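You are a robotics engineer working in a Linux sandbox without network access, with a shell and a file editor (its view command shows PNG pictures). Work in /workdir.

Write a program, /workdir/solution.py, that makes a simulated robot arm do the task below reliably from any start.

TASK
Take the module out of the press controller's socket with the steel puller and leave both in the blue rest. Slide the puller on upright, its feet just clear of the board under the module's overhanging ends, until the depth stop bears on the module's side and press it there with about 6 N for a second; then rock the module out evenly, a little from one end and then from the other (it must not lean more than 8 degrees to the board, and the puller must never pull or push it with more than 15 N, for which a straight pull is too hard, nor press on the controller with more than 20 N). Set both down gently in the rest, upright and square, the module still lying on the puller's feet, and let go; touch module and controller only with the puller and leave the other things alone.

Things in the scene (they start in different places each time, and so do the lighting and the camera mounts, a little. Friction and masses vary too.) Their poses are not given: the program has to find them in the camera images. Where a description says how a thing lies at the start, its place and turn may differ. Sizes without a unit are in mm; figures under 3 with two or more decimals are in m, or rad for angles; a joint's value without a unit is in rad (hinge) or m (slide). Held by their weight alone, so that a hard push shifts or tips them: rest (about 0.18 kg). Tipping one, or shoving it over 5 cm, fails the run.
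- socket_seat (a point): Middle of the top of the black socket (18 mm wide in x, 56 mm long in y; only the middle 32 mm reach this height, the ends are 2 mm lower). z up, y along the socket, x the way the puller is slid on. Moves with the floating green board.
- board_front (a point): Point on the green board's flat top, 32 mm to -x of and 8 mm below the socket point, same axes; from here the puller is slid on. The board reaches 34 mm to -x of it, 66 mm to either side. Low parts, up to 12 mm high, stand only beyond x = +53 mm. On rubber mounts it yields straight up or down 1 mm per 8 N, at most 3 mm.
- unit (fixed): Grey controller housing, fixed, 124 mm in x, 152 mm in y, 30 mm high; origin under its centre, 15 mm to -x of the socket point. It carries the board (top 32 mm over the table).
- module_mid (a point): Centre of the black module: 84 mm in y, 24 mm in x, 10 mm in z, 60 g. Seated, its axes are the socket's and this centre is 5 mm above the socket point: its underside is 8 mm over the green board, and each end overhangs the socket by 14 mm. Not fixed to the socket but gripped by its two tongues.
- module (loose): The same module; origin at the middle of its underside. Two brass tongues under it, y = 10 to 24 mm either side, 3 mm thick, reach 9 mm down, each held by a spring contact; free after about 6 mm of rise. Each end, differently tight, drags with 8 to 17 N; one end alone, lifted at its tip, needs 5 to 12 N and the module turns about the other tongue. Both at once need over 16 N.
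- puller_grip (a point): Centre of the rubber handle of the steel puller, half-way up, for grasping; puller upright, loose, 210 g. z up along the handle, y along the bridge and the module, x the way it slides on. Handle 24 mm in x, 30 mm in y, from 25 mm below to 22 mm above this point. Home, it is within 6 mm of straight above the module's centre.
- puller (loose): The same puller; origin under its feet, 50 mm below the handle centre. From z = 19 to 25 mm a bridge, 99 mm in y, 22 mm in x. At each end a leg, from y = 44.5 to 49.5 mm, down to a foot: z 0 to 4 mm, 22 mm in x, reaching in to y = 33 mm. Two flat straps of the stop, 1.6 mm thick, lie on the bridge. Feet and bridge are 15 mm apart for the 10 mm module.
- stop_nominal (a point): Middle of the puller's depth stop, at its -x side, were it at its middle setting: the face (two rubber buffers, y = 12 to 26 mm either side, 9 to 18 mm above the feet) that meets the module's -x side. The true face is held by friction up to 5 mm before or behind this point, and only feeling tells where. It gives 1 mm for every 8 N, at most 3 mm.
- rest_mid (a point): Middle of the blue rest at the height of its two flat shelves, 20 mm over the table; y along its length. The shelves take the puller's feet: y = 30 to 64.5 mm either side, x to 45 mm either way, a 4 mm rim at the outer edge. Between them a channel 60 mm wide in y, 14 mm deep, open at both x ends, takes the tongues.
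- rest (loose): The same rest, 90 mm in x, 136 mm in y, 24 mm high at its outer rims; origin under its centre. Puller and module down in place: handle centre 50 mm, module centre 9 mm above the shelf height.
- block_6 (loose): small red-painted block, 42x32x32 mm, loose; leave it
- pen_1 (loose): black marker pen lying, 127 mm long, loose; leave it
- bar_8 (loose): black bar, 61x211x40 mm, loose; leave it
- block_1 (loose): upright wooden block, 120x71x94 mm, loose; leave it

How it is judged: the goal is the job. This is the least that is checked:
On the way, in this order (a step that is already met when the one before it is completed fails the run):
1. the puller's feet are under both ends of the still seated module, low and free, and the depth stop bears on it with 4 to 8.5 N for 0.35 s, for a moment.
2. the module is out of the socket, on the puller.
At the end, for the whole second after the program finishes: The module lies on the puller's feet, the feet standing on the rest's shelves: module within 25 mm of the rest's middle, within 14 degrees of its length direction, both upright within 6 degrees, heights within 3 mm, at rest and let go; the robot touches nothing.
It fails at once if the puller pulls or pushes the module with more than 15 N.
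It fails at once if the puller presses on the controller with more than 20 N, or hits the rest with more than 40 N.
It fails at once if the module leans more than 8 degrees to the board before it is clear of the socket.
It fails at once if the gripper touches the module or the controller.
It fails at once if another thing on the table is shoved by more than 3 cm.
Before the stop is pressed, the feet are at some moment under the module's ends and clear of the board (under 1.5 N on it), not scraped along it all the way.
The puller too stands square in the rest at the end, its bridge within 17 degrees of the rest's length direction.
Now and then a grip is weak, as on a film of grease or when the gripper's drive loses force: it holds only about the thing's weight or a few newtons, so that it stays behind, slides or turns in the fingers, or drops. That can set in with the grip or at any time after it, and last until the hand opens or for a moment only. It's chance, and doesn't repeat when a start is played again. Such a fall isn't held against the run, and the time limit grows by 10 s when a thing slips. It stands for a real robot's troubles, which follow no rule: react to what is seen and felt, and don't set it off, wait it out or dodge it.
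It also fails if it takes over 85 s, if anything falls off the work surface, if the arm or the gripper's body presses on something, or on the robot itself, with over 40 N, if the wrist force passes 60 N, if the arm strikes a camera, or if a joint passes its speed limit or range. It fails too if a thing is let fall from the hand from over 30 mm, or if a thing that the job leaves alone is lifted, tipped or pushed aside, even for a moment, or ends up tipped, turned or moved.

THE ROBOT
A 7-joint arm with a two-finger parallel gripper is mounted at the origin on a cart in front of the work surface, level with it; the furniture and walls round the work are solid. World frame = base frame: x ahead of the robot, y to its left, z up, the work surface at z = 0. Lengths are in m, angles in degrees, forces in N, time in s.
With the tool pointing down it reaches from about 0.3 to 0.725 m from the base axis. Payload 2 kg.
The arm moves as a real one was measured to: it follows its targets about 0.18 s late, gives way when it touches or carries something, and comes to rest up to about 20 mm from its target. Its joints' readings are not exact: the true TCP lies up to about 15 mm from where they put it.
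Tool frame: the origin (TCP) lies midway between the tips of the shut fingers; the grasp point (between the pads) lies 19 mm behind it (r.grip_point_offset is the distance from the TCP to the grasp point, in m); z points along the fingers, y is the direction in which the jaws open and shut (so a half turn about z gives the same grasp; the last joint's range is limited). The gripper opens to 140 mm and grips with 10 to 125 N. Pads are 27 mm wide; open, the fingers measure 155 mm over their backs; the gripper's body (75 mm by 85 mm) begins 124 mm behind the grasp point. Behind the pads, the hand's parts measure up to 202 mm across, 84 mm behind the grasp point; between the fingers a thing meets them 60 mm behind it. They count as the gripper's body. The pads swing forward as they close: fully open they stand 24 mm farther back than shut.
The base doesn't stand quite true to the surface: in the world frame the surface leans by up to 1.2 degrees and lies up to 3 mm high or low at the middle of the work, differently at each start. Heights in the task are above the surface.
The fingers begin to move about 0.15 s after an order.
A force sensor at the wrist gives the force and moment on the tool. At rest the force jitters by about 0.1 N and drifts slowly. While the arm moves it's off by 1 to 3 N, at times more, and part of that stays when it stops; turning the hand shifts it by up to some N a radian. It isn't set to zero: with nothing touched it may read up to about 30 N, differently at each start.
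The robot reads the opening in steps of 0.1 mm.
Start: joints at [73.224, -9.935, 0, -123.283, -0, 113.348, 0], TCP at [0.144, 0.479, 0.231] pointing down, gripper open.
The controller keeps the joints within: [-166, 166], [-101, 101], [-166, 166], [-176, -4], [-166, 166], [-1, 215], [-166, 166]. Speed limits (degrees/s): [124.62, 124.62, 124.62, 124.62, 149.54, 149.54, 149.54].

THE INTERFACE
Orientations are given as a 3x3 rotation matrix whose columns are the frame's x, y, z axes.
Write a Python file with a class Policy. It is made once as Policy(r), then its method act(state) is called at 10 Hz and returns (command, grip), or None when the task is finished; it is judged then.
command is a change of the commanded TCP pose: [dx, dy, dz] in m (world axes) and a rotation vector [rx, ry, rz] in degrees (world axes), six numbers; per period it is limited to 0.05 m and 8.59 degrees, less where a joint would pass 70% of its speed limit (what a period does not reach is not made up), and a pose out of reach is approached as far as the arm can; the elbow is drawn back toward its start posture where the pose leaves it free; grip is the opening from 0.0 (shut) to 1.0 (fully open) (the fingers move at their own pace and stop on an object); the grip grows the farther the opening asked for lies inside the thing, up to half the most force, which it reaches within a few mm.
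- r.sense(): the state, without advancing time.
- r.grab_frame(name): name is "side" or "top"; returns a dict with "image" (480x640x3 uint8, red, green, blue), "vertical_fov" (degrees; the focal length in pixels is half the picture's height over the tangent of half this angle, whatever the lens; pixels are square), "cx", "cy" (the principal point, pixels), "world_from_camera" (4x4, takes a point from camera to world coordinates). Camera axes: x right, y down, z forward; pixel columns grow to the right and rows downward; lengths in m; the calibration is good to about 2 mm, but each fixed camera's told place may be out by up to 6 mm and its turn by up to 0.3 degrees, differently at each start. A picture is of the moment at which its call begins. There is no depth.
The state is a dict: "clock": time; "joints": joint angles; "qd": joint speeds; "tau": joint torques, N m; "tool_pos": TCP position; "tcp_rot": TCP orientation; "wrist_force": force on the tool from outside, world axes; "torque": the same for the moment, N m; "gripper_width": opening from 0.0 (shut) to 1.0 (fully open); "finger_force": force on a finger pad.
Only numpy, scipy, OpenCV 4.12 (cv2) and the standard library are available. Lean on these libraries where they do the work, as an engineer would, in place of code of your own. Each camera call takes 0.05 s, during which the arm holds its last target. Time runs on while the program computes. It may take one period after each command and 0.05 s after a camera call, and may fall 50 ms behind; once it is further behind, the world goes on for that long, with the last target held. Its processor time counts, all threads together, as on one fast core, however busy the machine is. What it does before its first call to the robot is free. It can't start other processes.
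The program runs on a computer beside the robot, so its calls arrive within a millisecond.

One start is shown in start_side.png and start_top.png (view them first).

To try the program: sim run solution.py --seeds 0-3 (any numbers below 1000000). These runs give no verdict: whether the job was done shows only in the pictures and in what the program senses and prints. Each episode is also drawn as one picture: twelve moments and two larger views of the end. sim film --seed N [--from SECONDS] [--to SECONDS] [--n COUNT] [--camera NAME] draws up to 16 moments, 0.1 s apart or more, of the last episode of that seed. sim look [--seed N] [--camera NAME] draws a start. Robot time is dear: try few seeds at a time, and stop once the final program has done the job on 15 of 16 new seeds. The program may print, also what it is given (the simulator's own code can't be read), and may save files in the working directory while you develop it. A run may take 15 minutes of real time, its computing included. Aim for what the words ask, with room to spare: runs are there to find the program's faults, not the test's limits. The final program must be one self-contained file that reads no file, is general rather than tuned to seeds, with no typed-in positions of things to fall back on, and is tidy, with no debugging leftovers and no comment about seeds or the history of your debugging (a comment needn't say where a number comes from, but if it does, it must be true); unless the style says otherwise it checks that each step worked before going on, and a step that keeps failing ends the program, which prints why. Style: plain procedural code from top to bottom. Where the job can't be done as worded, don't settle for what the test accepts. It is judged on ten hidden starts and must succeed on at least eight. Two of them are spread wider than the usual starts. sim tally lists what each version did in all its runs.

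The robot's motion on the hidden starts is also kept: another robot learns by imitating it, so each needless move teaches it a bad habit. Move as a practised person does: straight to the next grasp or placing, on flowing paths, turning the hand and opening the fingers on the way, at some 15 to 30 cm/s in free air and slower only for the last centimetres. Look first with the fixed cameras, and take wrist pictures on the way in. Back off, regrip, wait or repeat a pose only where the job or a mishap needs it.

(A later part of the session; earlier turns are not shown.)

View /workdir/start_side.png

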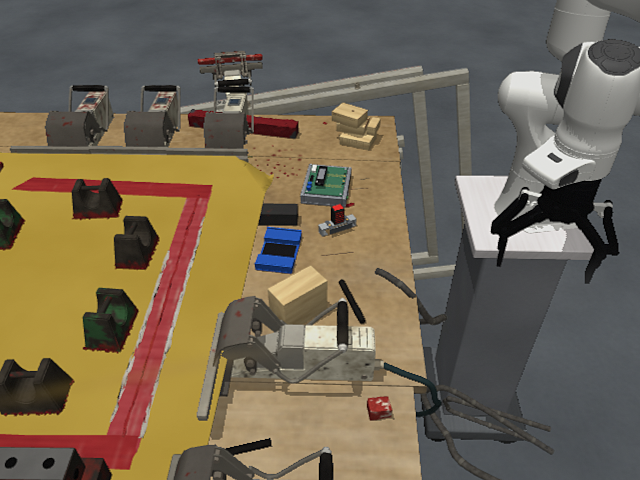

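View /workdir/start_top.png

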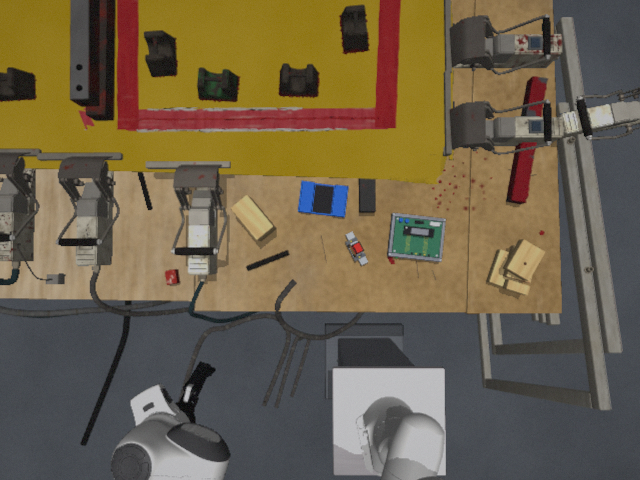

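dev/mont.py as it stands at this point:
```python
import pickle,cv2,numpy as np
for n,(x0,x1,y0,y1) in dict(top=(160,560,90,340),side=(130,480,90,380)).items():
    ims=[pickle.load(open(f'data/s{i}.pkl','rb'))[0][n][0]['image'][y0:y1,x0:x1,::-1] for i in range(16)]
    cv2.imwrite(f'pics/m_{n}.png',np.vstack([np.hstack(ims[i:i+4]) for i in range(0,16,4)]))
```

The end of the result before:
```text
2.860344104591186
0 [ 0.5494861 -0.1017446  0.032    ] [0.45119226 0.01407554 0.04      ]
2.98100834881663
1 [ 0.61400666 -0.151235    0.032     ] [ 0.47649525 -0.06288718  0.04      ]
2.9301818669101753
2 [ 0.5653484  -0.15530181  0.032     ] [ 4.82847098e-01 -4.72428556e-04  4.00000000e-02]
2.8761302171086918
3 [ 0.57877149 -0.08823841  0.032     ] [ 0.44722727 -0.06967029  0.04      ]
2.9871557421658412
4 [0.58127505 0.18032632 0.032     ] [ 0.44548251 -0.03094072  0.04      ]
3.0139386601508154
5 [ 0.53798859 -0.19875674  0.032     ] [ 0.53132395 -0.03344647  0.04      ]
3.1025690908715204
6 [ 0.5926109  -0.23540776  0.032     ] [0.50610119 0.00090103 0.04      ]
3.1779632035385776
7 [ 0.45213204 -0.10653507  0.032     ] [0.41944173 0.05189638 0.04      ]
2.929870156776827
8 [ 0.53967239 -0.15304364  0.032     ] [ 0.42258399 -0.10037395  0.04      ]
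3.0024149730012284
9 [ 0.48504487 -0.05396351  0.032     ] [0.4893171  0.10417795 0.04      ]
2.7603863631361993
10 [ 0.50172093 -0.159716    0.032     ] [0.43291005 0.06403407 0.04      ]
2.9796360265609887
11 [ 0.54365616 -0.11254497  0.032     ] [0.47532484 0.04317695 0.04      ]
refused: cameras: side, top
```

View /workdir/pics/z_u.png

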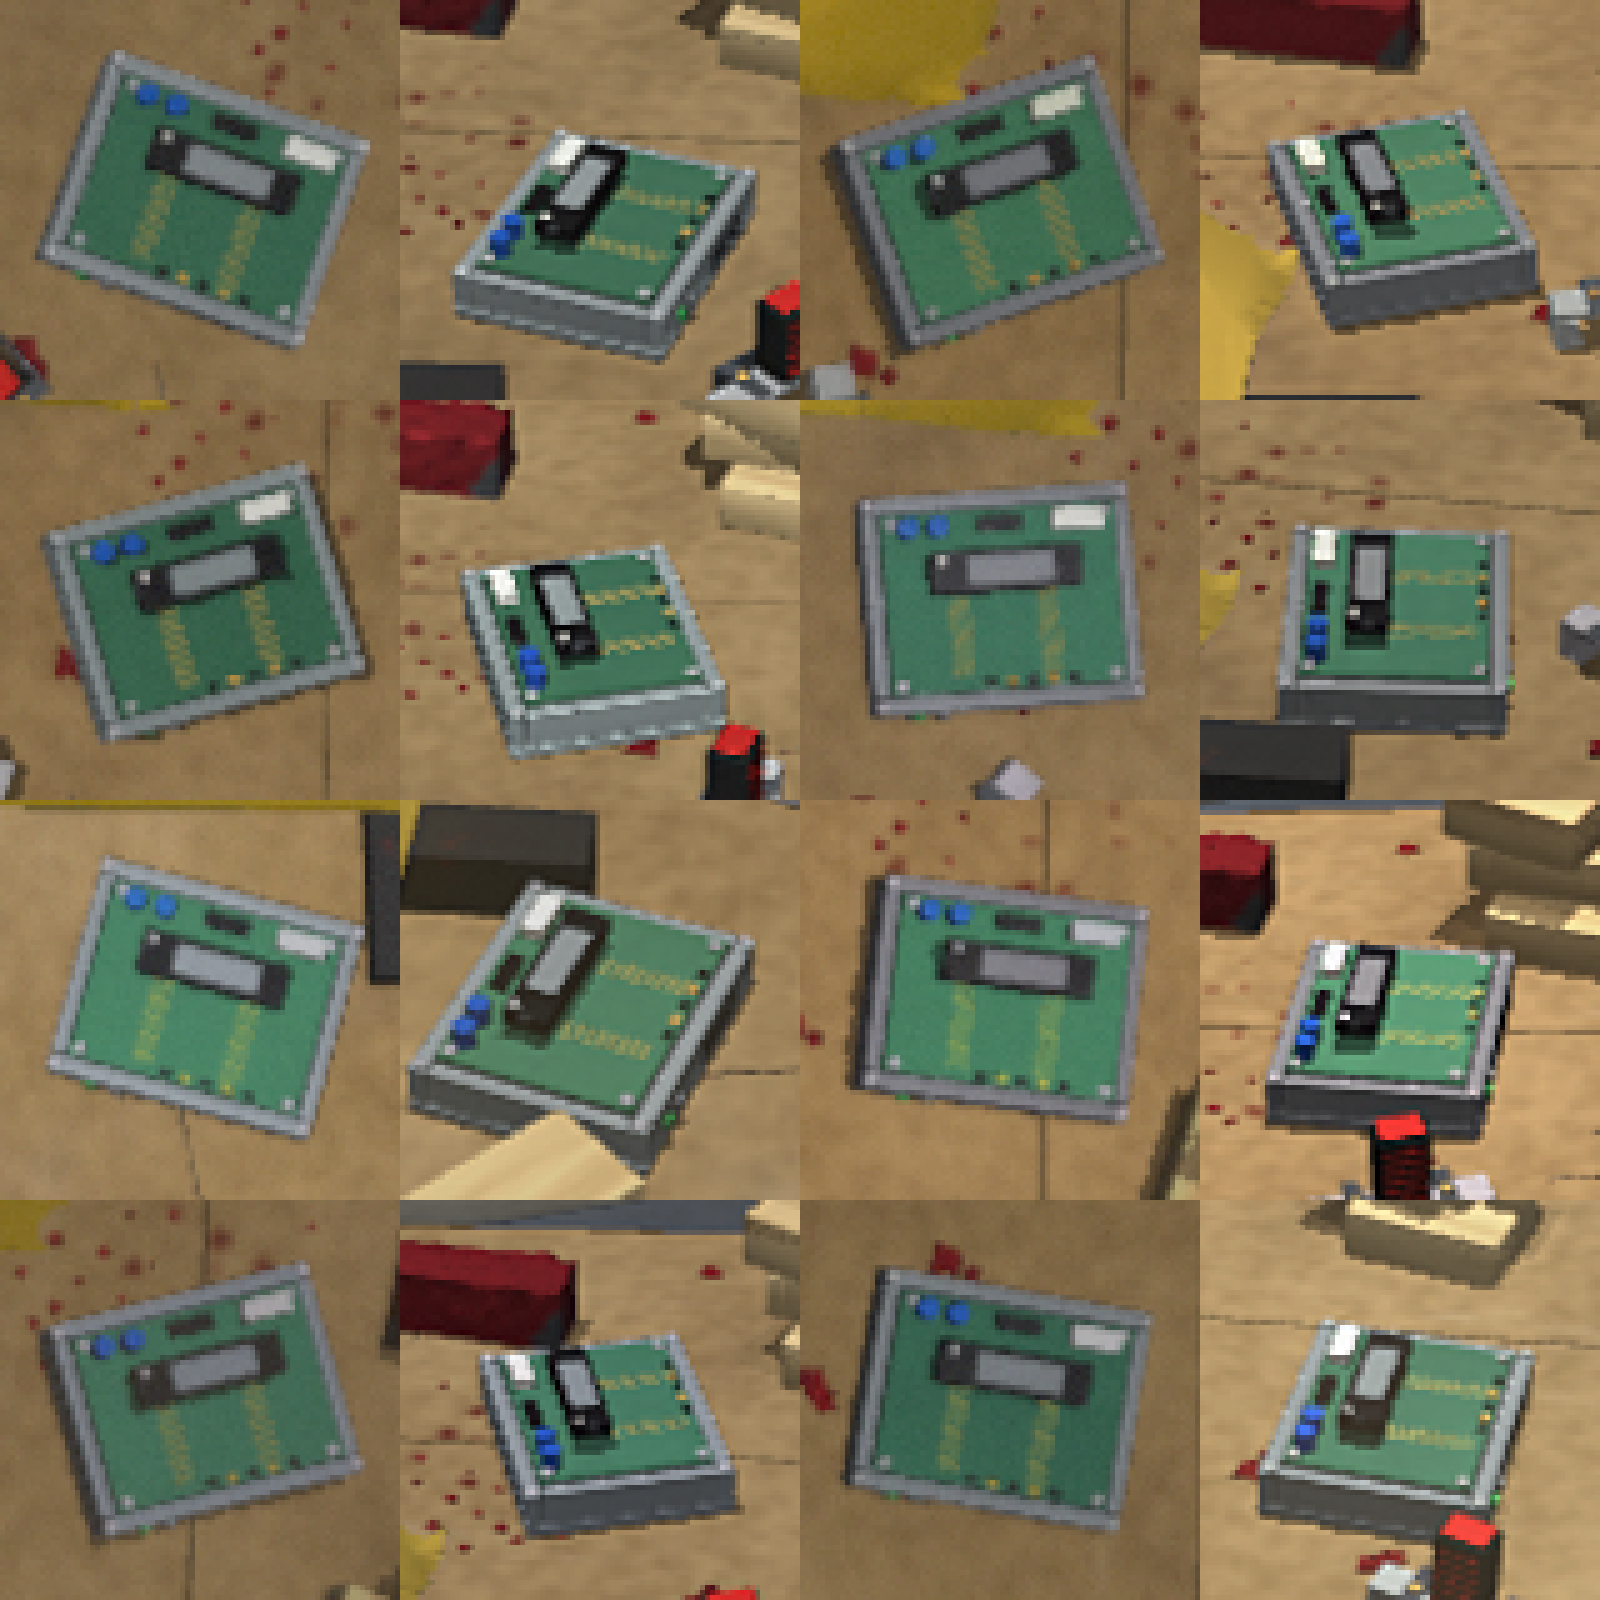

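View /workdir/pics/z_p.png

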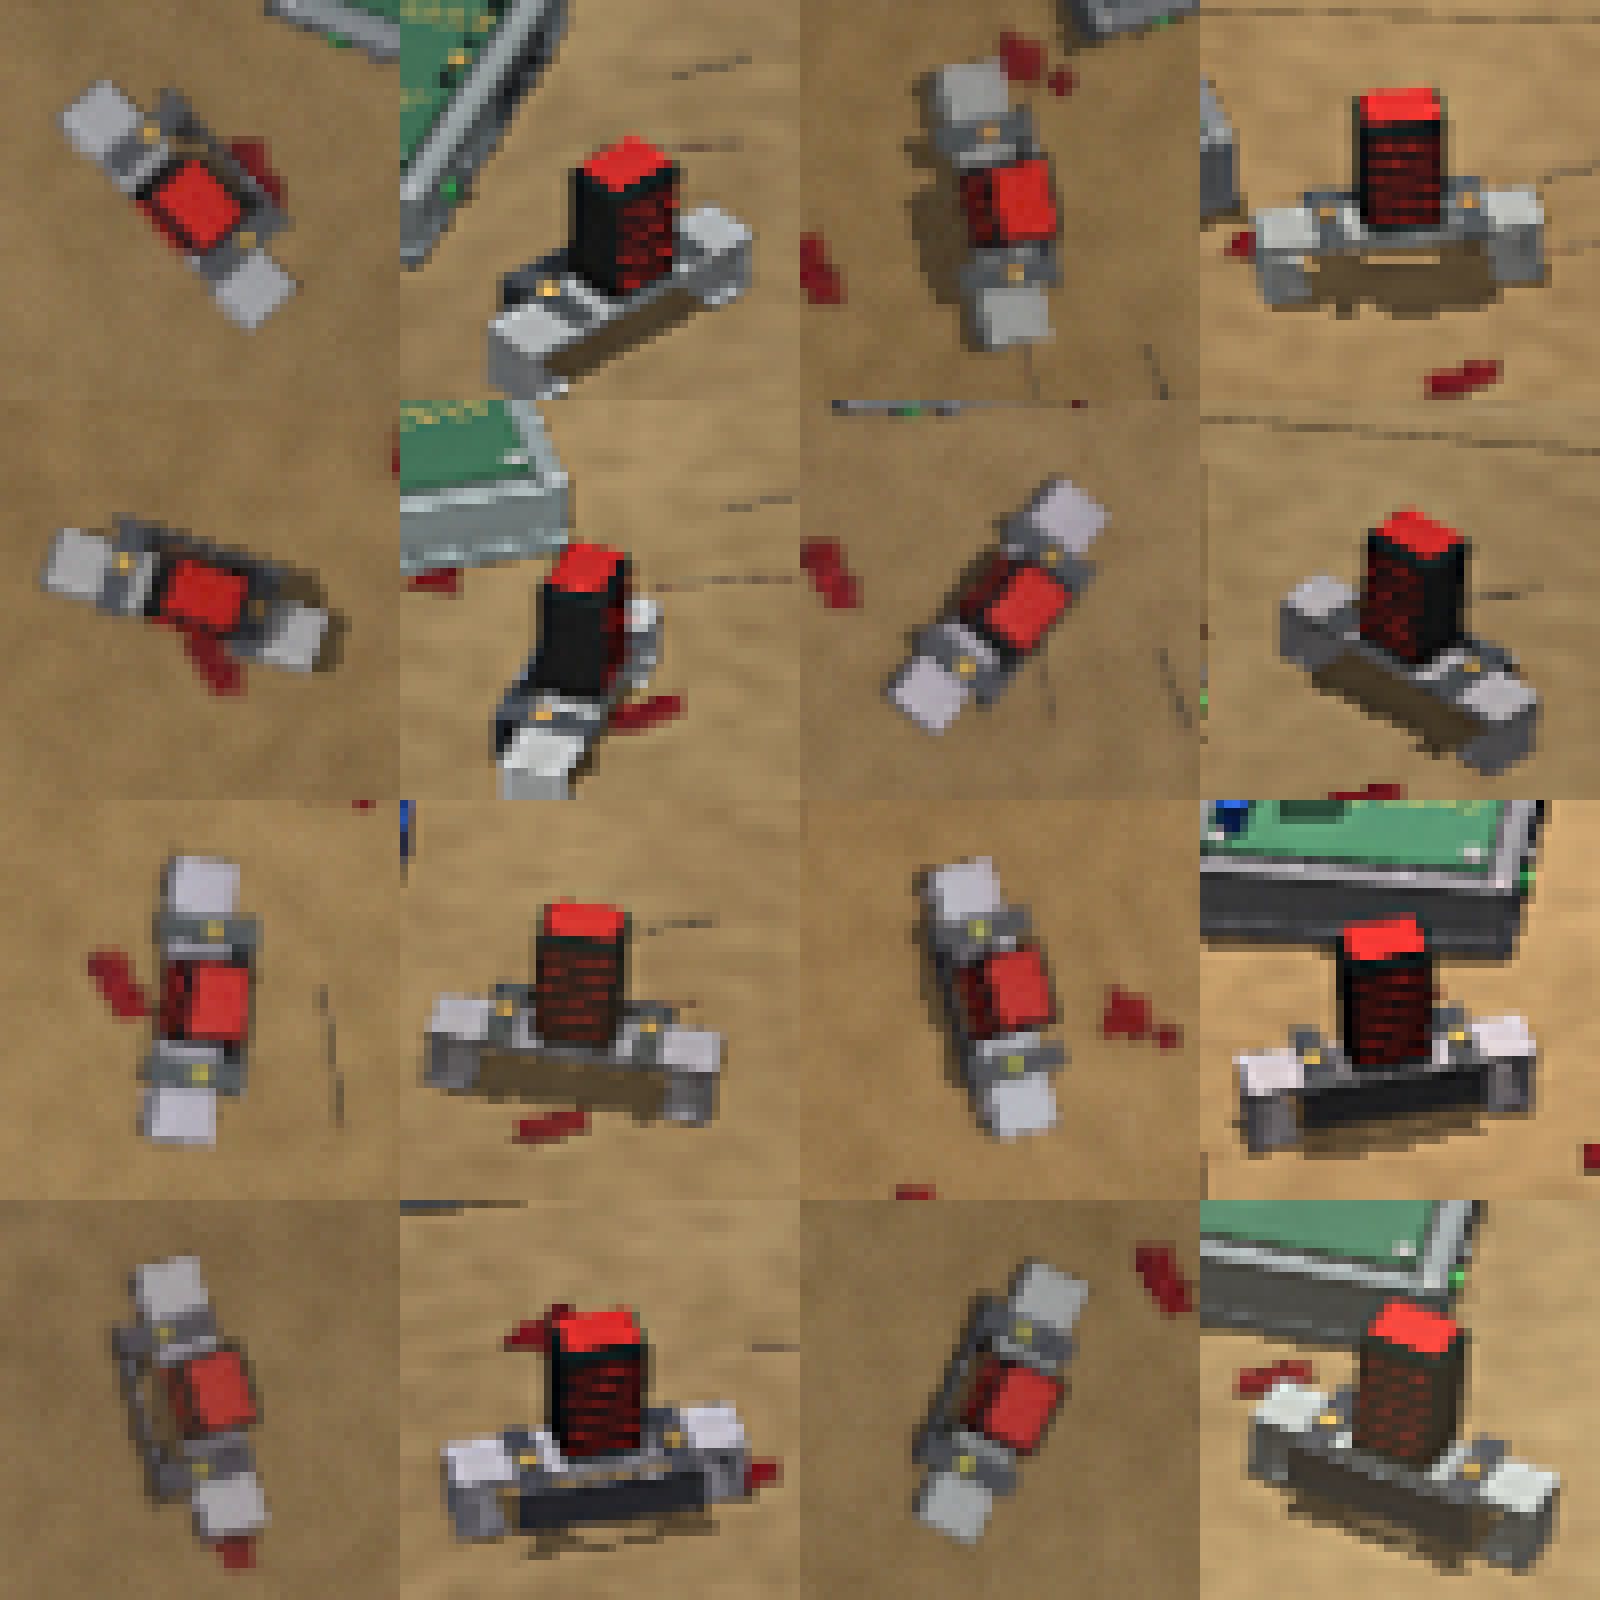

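```bash
cd /workdir; cat > dev/vis.py <<'E'
import numpy as np, cv2
from scipy.spatial.transform import Rotation
cv2.setNumThreads(1)
SUB=6
BLUR=0.5
CORNERS=np.array([[i,j,k] for i in (0,1) for j in (0,1) for k in (0,1)])
FACES=np.array([[0,1,3,2],[4,5,7,6],[0,1,5,4],[2,3,7,6],[0,2,6,4],[1,3,7,5]])
def rot(v): return Rotation.from_rotvec(v).as_matrix()
def rz(a): return rot([0,0,a])
def focal(f): return 240/np.tan(np.radians(f['vertical_fov']/2))
def project(f,p):
    T=f['world_from_camera'];c=(p-T[:3,3])@T[:3,:3]
    return c[...,:2]/c[...,2:]*focal(f)+[f['cx'],f['cy']]
def unproject(f,px,z):
    T=f['world_from_camera'];F=focal(f)
    d=T[:3,:3]@[(px[0]-f['cx'])/F,(px[1]-f['cy'])/F,1];return T[:3,3]+d*(z-T[2,3])/d[2]
def both(m,x,y,z): return [(m,x,y,z),(m,x,(-y[1],-y[0]),z)]
COL=dict(steel=(160,160,165),strap=(85,85,90),bar=(45,45,50),brass=(190,160,70),rubber=(30,22,22),red=(210,40,35),
 grey=(125,128,135),green=(60,120,85),black=(40,40,42),label=(130,132,140),white=(190,190,190),blue=(35,85,180),trace=(90,125,70))
def model(boxes):
    Q=[];N=[];L=[];C=[];Z=[];names=[]
    for m,*ext in boxes:
        e=np.array(ext,float)/1000;v=e[[0,1,2],CORNERS]
        for k in (0,1,2,3,5):
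            if (m,k) not in names: names.append((m,k))
            Q.append(v[FACES[k]]);N.append(np.eye(3)[k//2]*(k%2*2-1));L.append(names.index((m,k))+1);C.append(e.mean(1));Z.append(e[2,0])
    return dict(quads=np.array(Q),normals=np.array(N),labels=np.array(L),centres=np.array(C),level=np.array(Z),names=names,
      colours=np.array([np.array(COL[m])*(1 if k==5 else .7) for m,k in names]))
def puller(s=-12,capx=10.5,capy=13.5,capz=75,sy0=20,sy1=30,sl=22,bx=-4,bt=6,b0=2,bz0=9,bz1=18,hz=72):
    return model(both('steel',(-11,11),(33,49.5),(0,4))+both('steel',(-11,11),(44.5,49.5),(4,19))+
     [('bar',(s-bt,s-b0),(-sy1,sy1),(bz0,bz1)),('steel',(-11,11),(-49.5,49.5),(19,25))]+both('strap',(s-bt,s-b0),(sy0,sy1),(19,25))+
     both('strap',(s-bt,s+sl),(sy0,sy1),(25,26.6))+both('brass',(bx-2.5,bx+2.5),(22.5,27.5),(25.01,29))+
     [('rubber',(-12,12),(-15,15),(25.02,hz)),('red',(-capx,capx),(-capy,capy),(hz,capz))])
UNIT=[('grey',(-62,62),(-76,76),(0,30)),('green',(-54,54),(-68,68),(30,32)),('black',(6,24),(-28,28),(32,40)),('black',(3,27),(-42,42),(40,50)),('label',(7,23),(-24,24),(50,50.2))]
REST=[('blue',(-45,45),(-68,68),(0,6)),('black',(-43,43),(-30,30),(5.9,6))]+both('blue',(-45,45),(30,68),(6,20))+both('blue',(-45,45),(64.5,68),(20,24))
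def window(f,M,p,R,pad=4):
    q=project(f,M['quads'].reshape(-1,3)@R.T+p)
    lo=np.maximum(np.floor(q.min(0))-pad,0).astype(int);hi=np.minimum(np.ceil(q.max(0))+pad+1,[640,480]).astype(int);return lo,hi
def labels(f,M,p,R,win):
    lo,hi=win;eye=(f['world_from_camera'][:3,3]-p)@R
    vis=np.einsum('ij,ij->i',eye-M['quads'][:,0],M['normals'])>0
    order=np.lexsort((-np.linalg.norm((M['centres']-eye)[:,:2],axis=1),M['level']))
    q=np.round(((project(f,M['quads']@R.T+p)-lo+.5)*SUB-.5)*16).astype(np.int32)
    im=np.zeros(((hi-lo)*SUB)[::-1],np.uint8)
    for i in order[vis[order]]: cv2.fillConvexPoly(im,q[i],int(M['labels'][i]),cv2.LINE_8,4)
    return im
def cover(f,M,p,R,win):
    im=labels(f,M,p,R,win);w,h=win[1]-win[0];n=len(M['colours'])+1
    idx=((np.arange(h*SUB)//SUB*w)[:,None]+np.arange(w*SUB)//SUB)*n
    return (np.bincount((idx+im).ravel(),minlength=h*w*n).astype(np.float32)/SUB**2).reshape(h,w,n)
def blur(a): return cv2.GaussianBlur(a,(5,5),BLUR)
def explain(f,M,p,R,win):
    lo,hi=win;I=f['image'][lo[1]:hi[1],lo[0]:hi[0]].reshape(-1,3).astype(np.float32)
    A=blur(cover(f,M,p,R,win)).reshape(len(I),-1)
    bg=np.median(I[A[:,0]>.99],axis=0)
    prior=np.vstack([bg,M['colours']*bg.mean()/108]);c=prior;w=np.ones(len(I))
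    for sc in (60,25,20):
        r=I-A@c;w=1/(1+(r*r).sum(1)/sc**2)
        Aw=A.T*w;c=np.linalg.solve(Aw@A+.3*np.eye(len(c)),Aw@I+.3*prior)
    r=I-A@c;e=(r*r).sum(1)/20**2
    return c.astype(np.float32),r,1/(1+e),np.log1p(e).sum()
def fit(frames,M,ps,R,wins=None,iters=8):
    """per-camera xy, shared yaw"""
    ps=[p.copy() for p in ps];n=len(frames)
    wins=wins or [window(f,M,p,R) for f,p in zip(frames,ps)]
    for it in range(iters):
        H=np.eye(2*n+1)*1e-3;g=np.zeros(2*n+1);cost=0
        for k,(f,p,win) in enumerate(zip(frames,ps,wins)):
            c,r,w,e=explain(f,M,p,R,win);cost+=e
            J=[]
            for d,a in (([.001,0,0],0),([0,.001,0],0),([0,0,0],.02)):
                J.append(blur((cover(f,M,p+d,rz(a)@R,win)-cover(f,M,p-d,rz(-a)@R,win))@c).ravel()/2)
            J=np.array(J);Jw=J*np.repeat(w,3);i=[2*k,2*k+1,2*n]
            H[np.ix_(i,i)]+=Jw@J.T;g[i]+=Jw@r.ravel()
        s=np.linalg.solve(H,g)*1.4
        for k in range(n): ps[k][:2]+=s[2*k:2*k+2]*.001
        R=rz(s[-1]*.02)@R
        if abs(s).max()<.05:break
    return ps,R,cost
def show(f,M,p,R,size=300):
    win=window(f,M,p,R);lo,hi=win;c,r,w,e=explain(f,M,p,R,win);I=f['image'][lo[1]:hi[1],lo[0]:hi[0]].astype(float)
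    r=r.reshape(I.shape)
    return np.hstack([cv2.resize(np.clip(a,0,255).astype(np.uint8)[...,::-1],(size,size),interpolation=cv2.INTER_NEAREST) for a in (I,I-r)])
def yaw(R): return np.degrees(np.arctan2(R[1,0],R[0,0]))
def patch(f,lo,hi,z,close):
    h=cv2.cvtColor(f['image'],cv2.COLOR_RGB2HSV);m=cv2.morphologyEx(cv2.inRange(h,lo,hi),cv2.MORPH_OPEN,np.ones((2,2) if close<15 else (6,6)))
    n,l=cv2.connectedComponents(cv2.morphologyEx(m,cv2.MORPH_CLOSE,np.ones((close,close))))
    i=np.argmax(np.bincount(l[m>0]));hull=cv2.convexHull(np.argwhere((l==i)&(m>0))[:,::-1].astype(np.int32))[:,0]
    c,(a,b),t=cv2.minAreaRect(np.array([unproject(f,q,z)[:2] for q in hull],np.float32))
    t=np.radians(t+(90 if a>b else 0));t=(t+np.pi/2)%np.pi-np.pi/2
    return np.array([*c,0]),t,(a,b)
E
cat > dev/t1.py <<'E'
import sys,pickle,time;sys.path.insert(0,'dev')
from vis import *
np.set_printoptions(precision=1,suppress=True,linewidth=160)
U=model(UNIT);RS=model(REST);out=[];rect={'u32':[],'u50':[],'r':[]};res={}
def rectify(f,p,R,z):
    x,y=np.meshgrid(np.arange(80,-80,-.25),np.arange(80,-80,-.25),indexing='ij')
    q=project(f,np.stack([x,y,x*0+z],-1)/1000@R.T+p).astype(np.float32);return cv2.remap(f['image'],q[...,0],q[...,1],cv2.INTER_CUBIC)
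for i in range(16):
    fr=pickle.load(open(f'data/s{i}.pkl','rb'))[0];t=fr['top'][0];s=fr['side'][0]
    for nm,M,a in (('u',U,((55,70,60),(90,255,255),.032,9)),('r',RS,((100,120,70),(125,255,255),.02,29))):
        p,th,ab=patch(t,*a);t0=time.time()
        (p1,),R1,c1=fit([t],M,[p],rz(th),iters=15);(p2,),R2,c2=fit([s],M,[p1],R1,iters=25)
        print(i,nm,np.array(ab)*1e3,p1*1e3,(p2-p1)*1e3,'%.1f %.2f'%(yaw(R1),yaw(R2)-yaw(R1)),int(c1),int(c2),'%.2f'%(time.time()-t0));res[i,nm]=(p1,p2,R1)
        if nm=='u': rect['u32'].append(rectify(t,p1,R1,32));rect['u50'].append(rectify(t,p1,R1,50))
        else: rect['r'].append(rectify(t,p1,R1,20))
        if i<2: out.append(np.hstack([show(t,M,p1,R1),show(s,M,p2,R2)]))
pickle.dump(res,open('data/ur.pkl','wb'))
cv2.imwrite('pics/a.png',np.vstack(out));cv2.imwrite('pics/b.png',np.hstack([np.mean(v,0)[...,::-1] for v in rect.values()]))
E
OMP_NUM_THREADS=1 python3 dev/t1.py
```

View /workdir/pics/a.png

View /workdir/pics/b.png

```text
0 u [131.1 101.2] [ 551.1 -105.2    0. ] [-5.8 14.   0. ] -19.7 0.45 2123 3053 0.20
0 r [136.  88.] [486.3 239.7   0. ] [-6.6  7.2  0. ] -14.3 0.47 898 2101 0.12
1 u [101.2 131.6] [ 614.8 -152.2    0. ] [ 2.2 -8.9  0. ] 18.3 -0.06 3119 2462 0.12
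1 r [135.2  88.8] [573.3 203.1   0. ] [ 2.4 -7.8  0. ] -3.6 0.18 923 2469 0.05
2 u [101.4 130.6] [ 566.8 -158.5    0. ] [ 3.6 22.3  0. ] 13.8 0.31 2602 2839 0.15
2 r [ 89.3 136.1] [505.3 237.3   0. ] [ 3.6 13.4  0. ] 3.7 0.08 1627 3497 0.10
3 u [101.6 131.9] [581.9 -89.3   0. ] [-0.8  0.5  0. ] 3.2 -0.36 1747 2284 0.04
3 r [134.6  88.8] [562.2 159.3   0. ] [0.2 2.  0. ] -13.6 -0.46 1094 2346 0.05
4 u [131.6 101.7] [582.9 177.    0. ] [6.9 0.7 0. ] -17.1 0.89 2957 6233 0.15
4 r [138.   89.3] [ 565.8 -110.7    0. ] [8.8 1.  0. ] -13.2 1.00 1174 1514 0.07
5 u [130.5 100.5] [ 540.1 -202.     0. ] [3.2 9.3 0. ] -8.8 0.95 2482 3838 0.12
5 r [135.3  87. ] [541.2 260.6   0. ] [0.9 1.4 0. ] -18.5 0.26 1012 5314 0.06
6 u [100.5 131.6] [ 593.8 -236.8    0. ] [-2.5  5.9  0. ] 15.9 -0.27 1960 2875 0.08
6 r [133.7  87.9] [578.5 165.3   0. ] [-0.7  4.8  0. ] -8.8 -0.07 930 2834 0.06
7 u [130.9 101.6] [ 454.1 -108.6    0. ] [-0.9  5.3  0. ] -11.0 0.08 1951 2979 0.08
7 r [ 89.4 135.3] [585.2 252.6   0. ] [-0.5  0.4  0. ] 13.0 0.02 844 3966 0.05
8 u [132.4 100.7] [ 541.2 -156.1    0. ] [ -1.7 -12.6   0. ] -5.0 0.06 1976 1772 0.12
8 r [ 87.5 135.1] [513.8  66.8   0. ] [ -1.5 -11.    0. ] 8.5 0.07 1046 1140 0.06
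9 u [102.  132.2] [486.  -54.7   0. ] [-2.5 13.5  0. ] 11.2 0.59 2131 2588 0.14
9 r [ 89.3 135.3] [615.7 191.3   0. ] [-5.6 16.   0. ] 16.6 0.74 1161 3285 0.14
10 u [101.  130.5] [ 502.4 -159.5    0. ] [1.6 8.9 0. ] 3.9 0.61 2075 1789 0.10
10 r [134.3  88.5] [564.6 167.4   0. ] [0.3 8.2 0. ] -10.2 0.51 1157 2071 0.07
11 u [101.4 131.7] [ 547.6 -115.1    0. ] [18.3 -0.3  0. ] 15.9 0.13 2952 2718 0.16
11 r [135.2  89.9] [565.2 165.3   0. ] [18.1  2.   0. ] -11.9 0.11 1910 4086 0.14
12 u [132.1 101.4] [437.6 -83.5   0. ] [ 3.6 -7.7  0. ] -13.3 0.73 2150 2825 0.10
12 r [134.7  87.7] [488.7 264.7   0. ] [ 0.8 -2.8  0. ] -15.6 0.36 1436 2559 0.07
13 u [131.4 101. ] [ 559.5 -153.4    0. ] [-7.3 -1.5  0. ] -9.6 0.59 1879 2788 0.10
13 r [134.9  88.4] [615.3 250.4   0. ] [-8.5 -2.5  0. ] -20.1 0.65 830 5677 0.11
14 u [101.6 132.2] [ 539.9 -124.5    0. ] [ 6.7 -6.4  0. ] 20.1 -0.36 3165 3261 0.10
14 r [136.5  90.1] [535.8 131.4   0. ] [ 7.1 -4.6  0. ] -11.7 -0.16 1282 1904 0.09
15 u [130.8 101.4] [492.6 102.9   0. ] [-3.5  5.7  0. ] -18.5 0.46 2159 3599 0.14
15 r [133.4  87.9] [ 578.2 -207.3    0. ] [-4.3 13.1  0. ] -6.2 0.23 1044 1523 0.08
[ WARN:0@5.302] global loadsave.cpp:1063 imwrite_ Unsupported depth image for selected encoder is fallbacked to CV_8U.
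```

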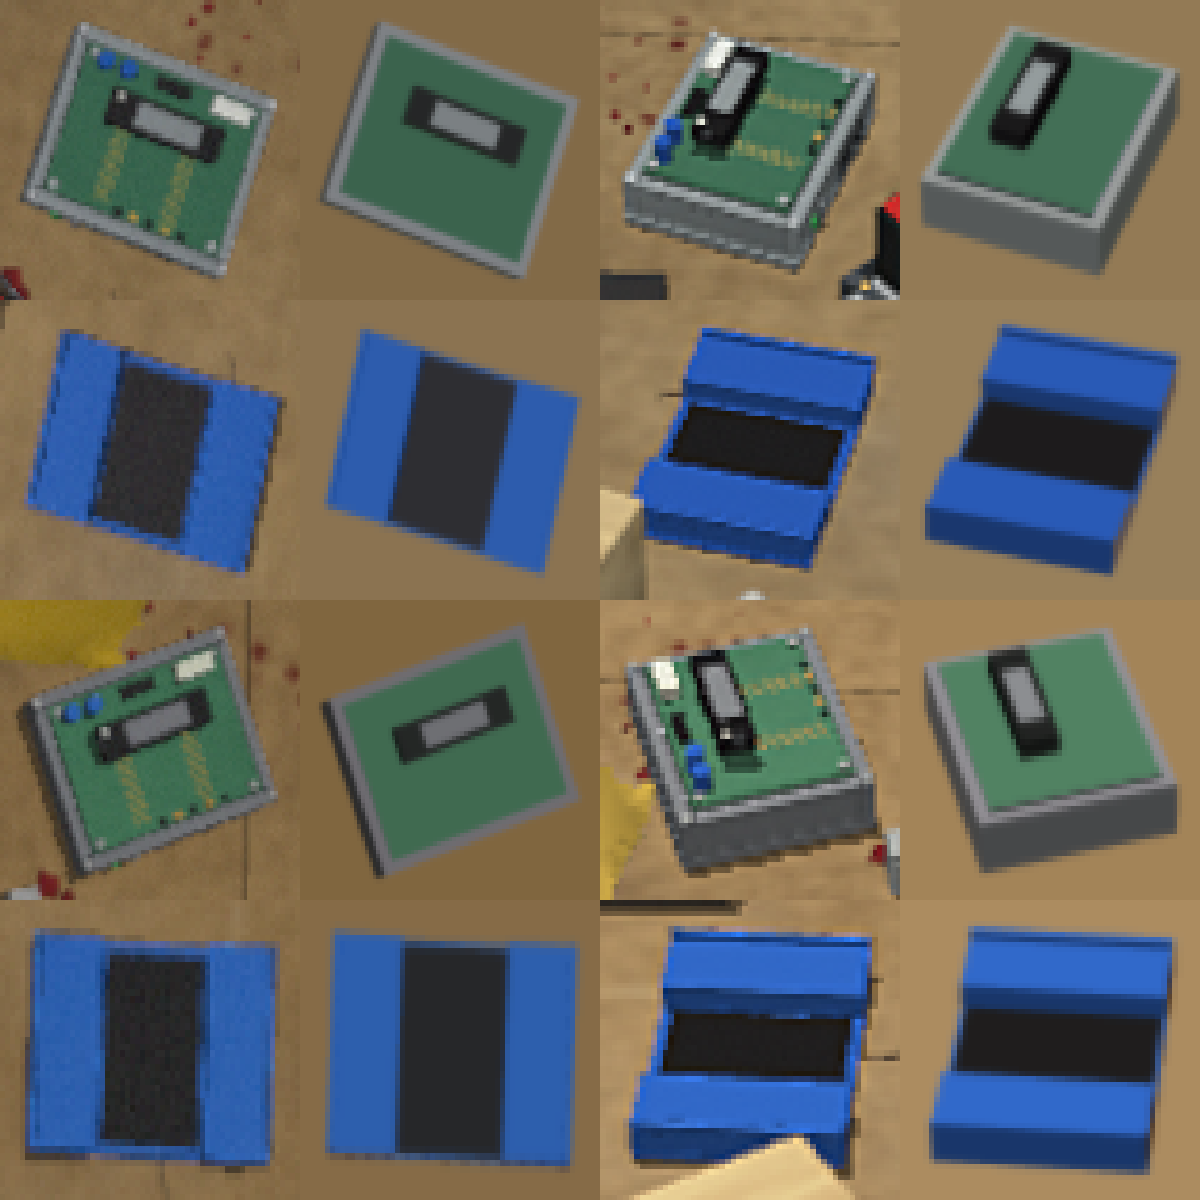

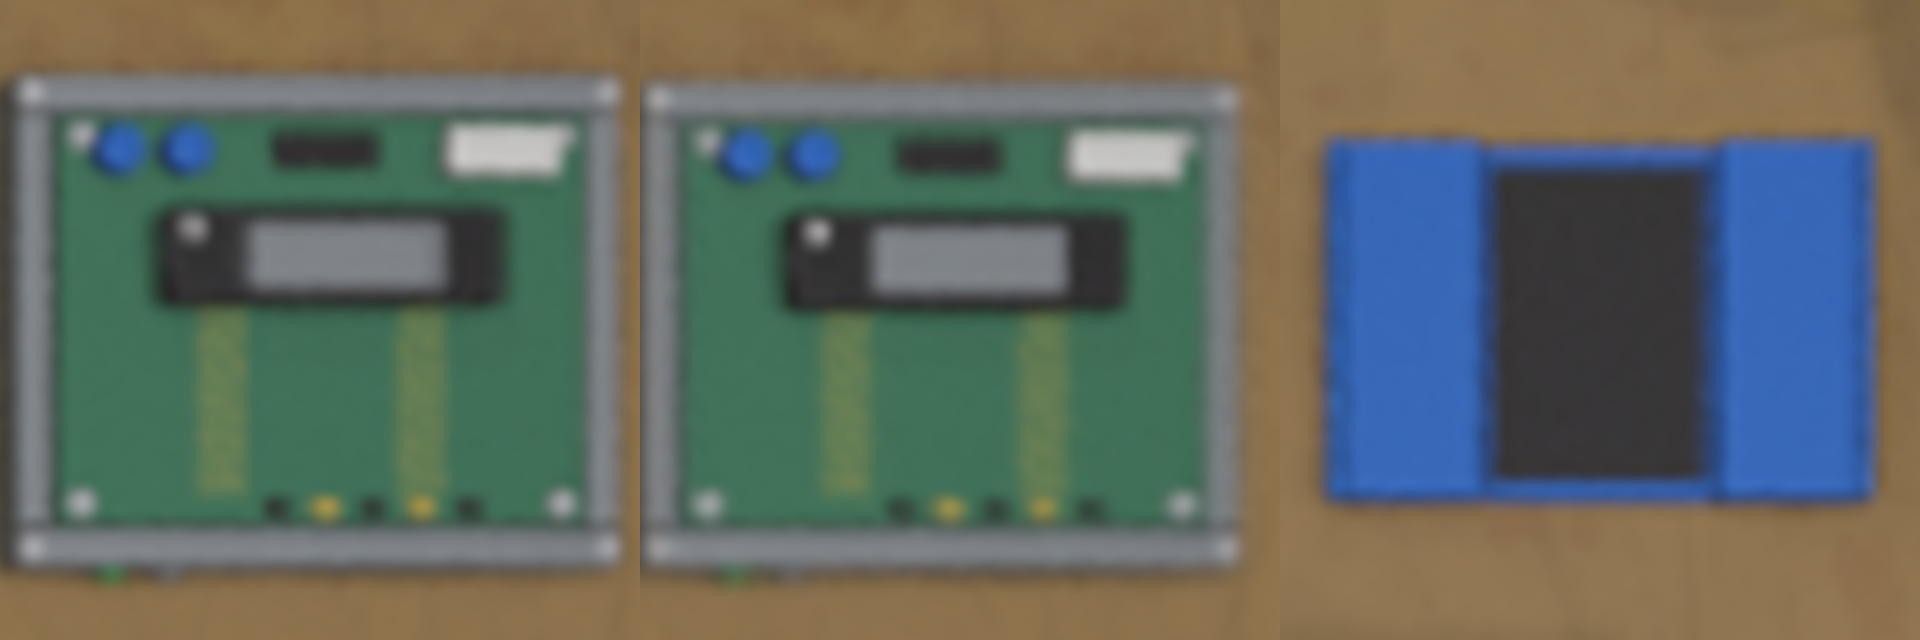

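```bash
cd /workdir; cat >> dev/vis.py <<'E'
def unit(bx=50,by=66,l0=-27,l1=22,lx=8.5,cz=44,wz=40,chz=35,gx=52,gy=68,cy0=50,cy1=34,cr=5,w0=-59,w1=-31,dy=35.5,hz=30,mz=50):
    return model([('grey',(-62,62),(-76,76),(0,hz)),('bar',(-gx,gx),(-gy,gy),(29.9,30)),('green',(-bx,bx),(-by,by),(30,32)),*both('trace',(-43,5),(19,31),(31.9,32)),
     *both('steel',(-48.3,-43.7),(57.7,62.3),(32,33)),*both('steel',(43.7,48.3),(57.7,62.3),(32,33)),
     ('blue',(43-cr,43+cr),(cy0-cr,cy0+cr),(32,cz)),('blue',(43-cr,43+cr),(cy1-cr,cy1+cr),(32,cz)),('black',(38.5,47.5),(-14,12),(32,chz)),('white',(37,49),(w0,w1),(32,wz)),
     ('shade',(3,27),(-42,42),(31.95,32)),
     ('black',(6,24),(-28,28),(32,40)),('black',(3,27),(-42,42),(40,50)),('label',(15-lx,15+lx),(l0,l1),(mz,mz+.1)),('white',(20,24),(dy-2,dy+2),(50,50.2))])
COL['shade']=(40,80,55)
REST=[('blue',(-44,44),(-68,68),(0,6)),('black',(-39,39),(-27,27),(5.9,6.3))]+both('blue',(-45,45),(30,68),(6,20))+both('blue',(-45,45),(64.5,68),(20,24))
def spot_puller(f):
    im=f['image'].astype(np.float32);h=cv2.cvtColor(f['image'],cv2.COLOR_RGB2HSV)
    red=(im[...,0]>2.2*im[...,1])&(im[...,0]>2.2*im[...,2])
    redness=cv2.blur((im[...,0]-im[...,1])*red,(7,7))
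    peaks=np.argwhere((redness==cv2.dilate(redness,np.ones((9,9))))&(redness>70))
    steel=cv2.blur(((h[...,1]<50)&(h[...,2]>100)).astype(np.float32),(5,5))
    A=np.radians(np.arange(0,180,3));D=.040*np.stack([-np.sin(A),np.cos(A),0*A],1);out=[]
    for v,u in peaks:
        p=unproject(f,(u,v),.075)-[0,0,.05]
        q=project(f,p+np.array([D,-D])).astype(np.float32)
        e=cv2.remap(steel,q[...,0],q[...,1],cv2.INTER_LINEAR)
        s=e.min(0)-np.roll(e.max(0),30);s=sum(np.roll(s,k) for k in range(-2,3))/5
        out.append((s.max()*redness[v,u],p-[0,0,.025],A[s.argmax()]))
    out.sort(key=lambda a:-a[0]);return out
E
cat > dev/t2.py <<'E'
import sys,pickle,time;sys.path.insert(0,'dev')
from vis import *
np.set_printoptions(precision=1,suppress=True,linewidth=160)
res=pickle.load(open('data/ur.pkl','rb'));out=[]
Ms={s:puller(s) for s in (-16,-14,-12,-10,-8)}
for i in range(16):
    fr=pickle.load(open(f'data/s{i}.pkl','rb'))[0];t=fr['top'][0];s=fr['side'][0]
    o=spot_puller(t);_,p,a=o[0];d=res[i,'u'][1]-res[i,'u'][0]
    ps,R,c=fit([t,s],Ms[-8],[p,p+d],rz(a));wins=[window(f,Ms[-8],q,R) for f,q in zip((t,s),ps)]
    T={(fl,k):fit([t,s],M,ps,rz(fl*np.pi)@R,wins,4) for fl in (0,1) for k,M in Ms.items()}
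    b=min(T,key=lambda k:T[k][2]);ps,R,c=T[b];res[i,'p']=(*ps,R,b[1])
    print(i,int(o[0][0]),int(o[1][0]),ps[0]*1e3,(ps[1]-ps[0]-d)*1e3,'%.1f'%yaw(R),b,[int(v[2]) for v in T.values()])
    out.append(np.hstack([show(t,Ms[b[1]],ps[0],R,200),show(s,Ms[b[1]],ps[1],R,200)]))
pickle.dump(res,open('data/ur.pkl','wb'))
cv2.imwrite('pics/a.png',np.hstack([np.vstack(out[:6]),np.vstack(out[6:12])]))
E
OMP_NUM_THREADS=1 python3 dev/t2.py
```

View /workdir/pics/a.png

```text
0 126 24 [451.3  20.2  -0. ] [-0.1 -1.6  0. ] -47.9 (1, -8) [2046, 2058, 2102, 2133, 2159, 2129, 2084, 2045, 1982, 1944]
1 128 17 [476.6 -62.5  -0. ] [-0.6 -1.2  0. ] -80.8 (1, -14) [2580, 2527, 2486, 2502, 2519, 2231, 2227, 2237, 2249, 2289]
2 113 20 [485.    2.9  -0. ] [ 0.4 -4.   0. ] 160.5 (0, -16) [1813, 1816, 1873, 1917, 1931, 2099, 2076, 2026, 1964, 1920]
3 118 32 [446.7 -71.4  -0. ] [-0.1  4.3  0. ] -130.0 (1, -8) [1907, 1851, 1837, 1864, 1879, 1740, 1686, 1656, 1608, 1600]
4 127 1 [446.2 -30.3  -0. ] [ 1.6 -1.5  0. ] -97.6 (1, -10) [2022, 1972, 1961, 1986, 2010, 1922, 1866, 1819, 1783, 1784]
5 115 7 [534.9 -32.7  -0. ] [-1.1 -2.7  0. ] -77.3 (1, -10) [4155, 4093, 4034, 4049, 4065, 3723, 3651, 3574, 3526, 3570]
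6 92 18 [509.2   0.3  -0. ] [ 1.  -0.9  0. ] -73.5 (1, -16) [2442, 2406, 2362, 2337, 2315, 1846, 1869, 1862, 1875, 1968]
7 108 21 [420.   50.4  -0. ] [ 0.4 -0.8  0. ] -115.4 (1, -14) [3715, 3672, 3615, 3583, 3566, 3045, 2992, 3015, 3040, 3110]
8 123 30 [ 422.4 -102.3   -0. ] [-1.  -1.3  0. ] -17.5 (1, -8) [1441, 1390, 1327, 1275, 1284, 1353, 1284, 1240, 1242, 1237]
9 110 25 [491.9 105.   -0. ] [-0.1 -0.3  0. ] -142.4 (1, -8) [3101, 3055, 3027, 3034, 3078, 3174, 3120, 3020, 2974, 2958]
10 121 24 [433.6  64.   -0. ] [-1.7 -3.9  0. ] -179.9 (1, -10) [1225, 1163, 1136, 1134, 1129, 1223, 1126, 1029, 1012, 1042]
11 107 26 [476.9  42.7  -0. ] [-1.7  1.9  0. ] -64.1 (1, -8) [2953, 2897, 2843, 2833, 2850, 2900, 2844, 2792, 2736, 2693]
12 112 29 [504.1 108.   -0. ] [-1.   2.4  0. ] -140.4 (1, -10) [2566, 2486, 2450, 2445, 2469, 2332, 2237, 2137, 2085, 2135]
13 113 22 [512.4  20.1  -0. ] [ 0.4 -1.1  0. ] -135.1 (1, -10) [3075, 3036, 3022, 3023, 3037, 2827, 2730, 2646, 2613, 2656]
14 145 21 [446.6  10.8  -0. ] [1.2 2.  0. ] -157.1 (1, -12) [3015, 2981, 2933, 2884, 2861, 2521, 2489, 2483, 2527, 2583]
15 81 21 [462.2 -85.1  -0. ] [-0.6  4.1  0. ] -14.3 (1, -8) [1508, 1443, 1363, 1391, 1409, 1590, 1520, 1418, 1339, 1338]
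```

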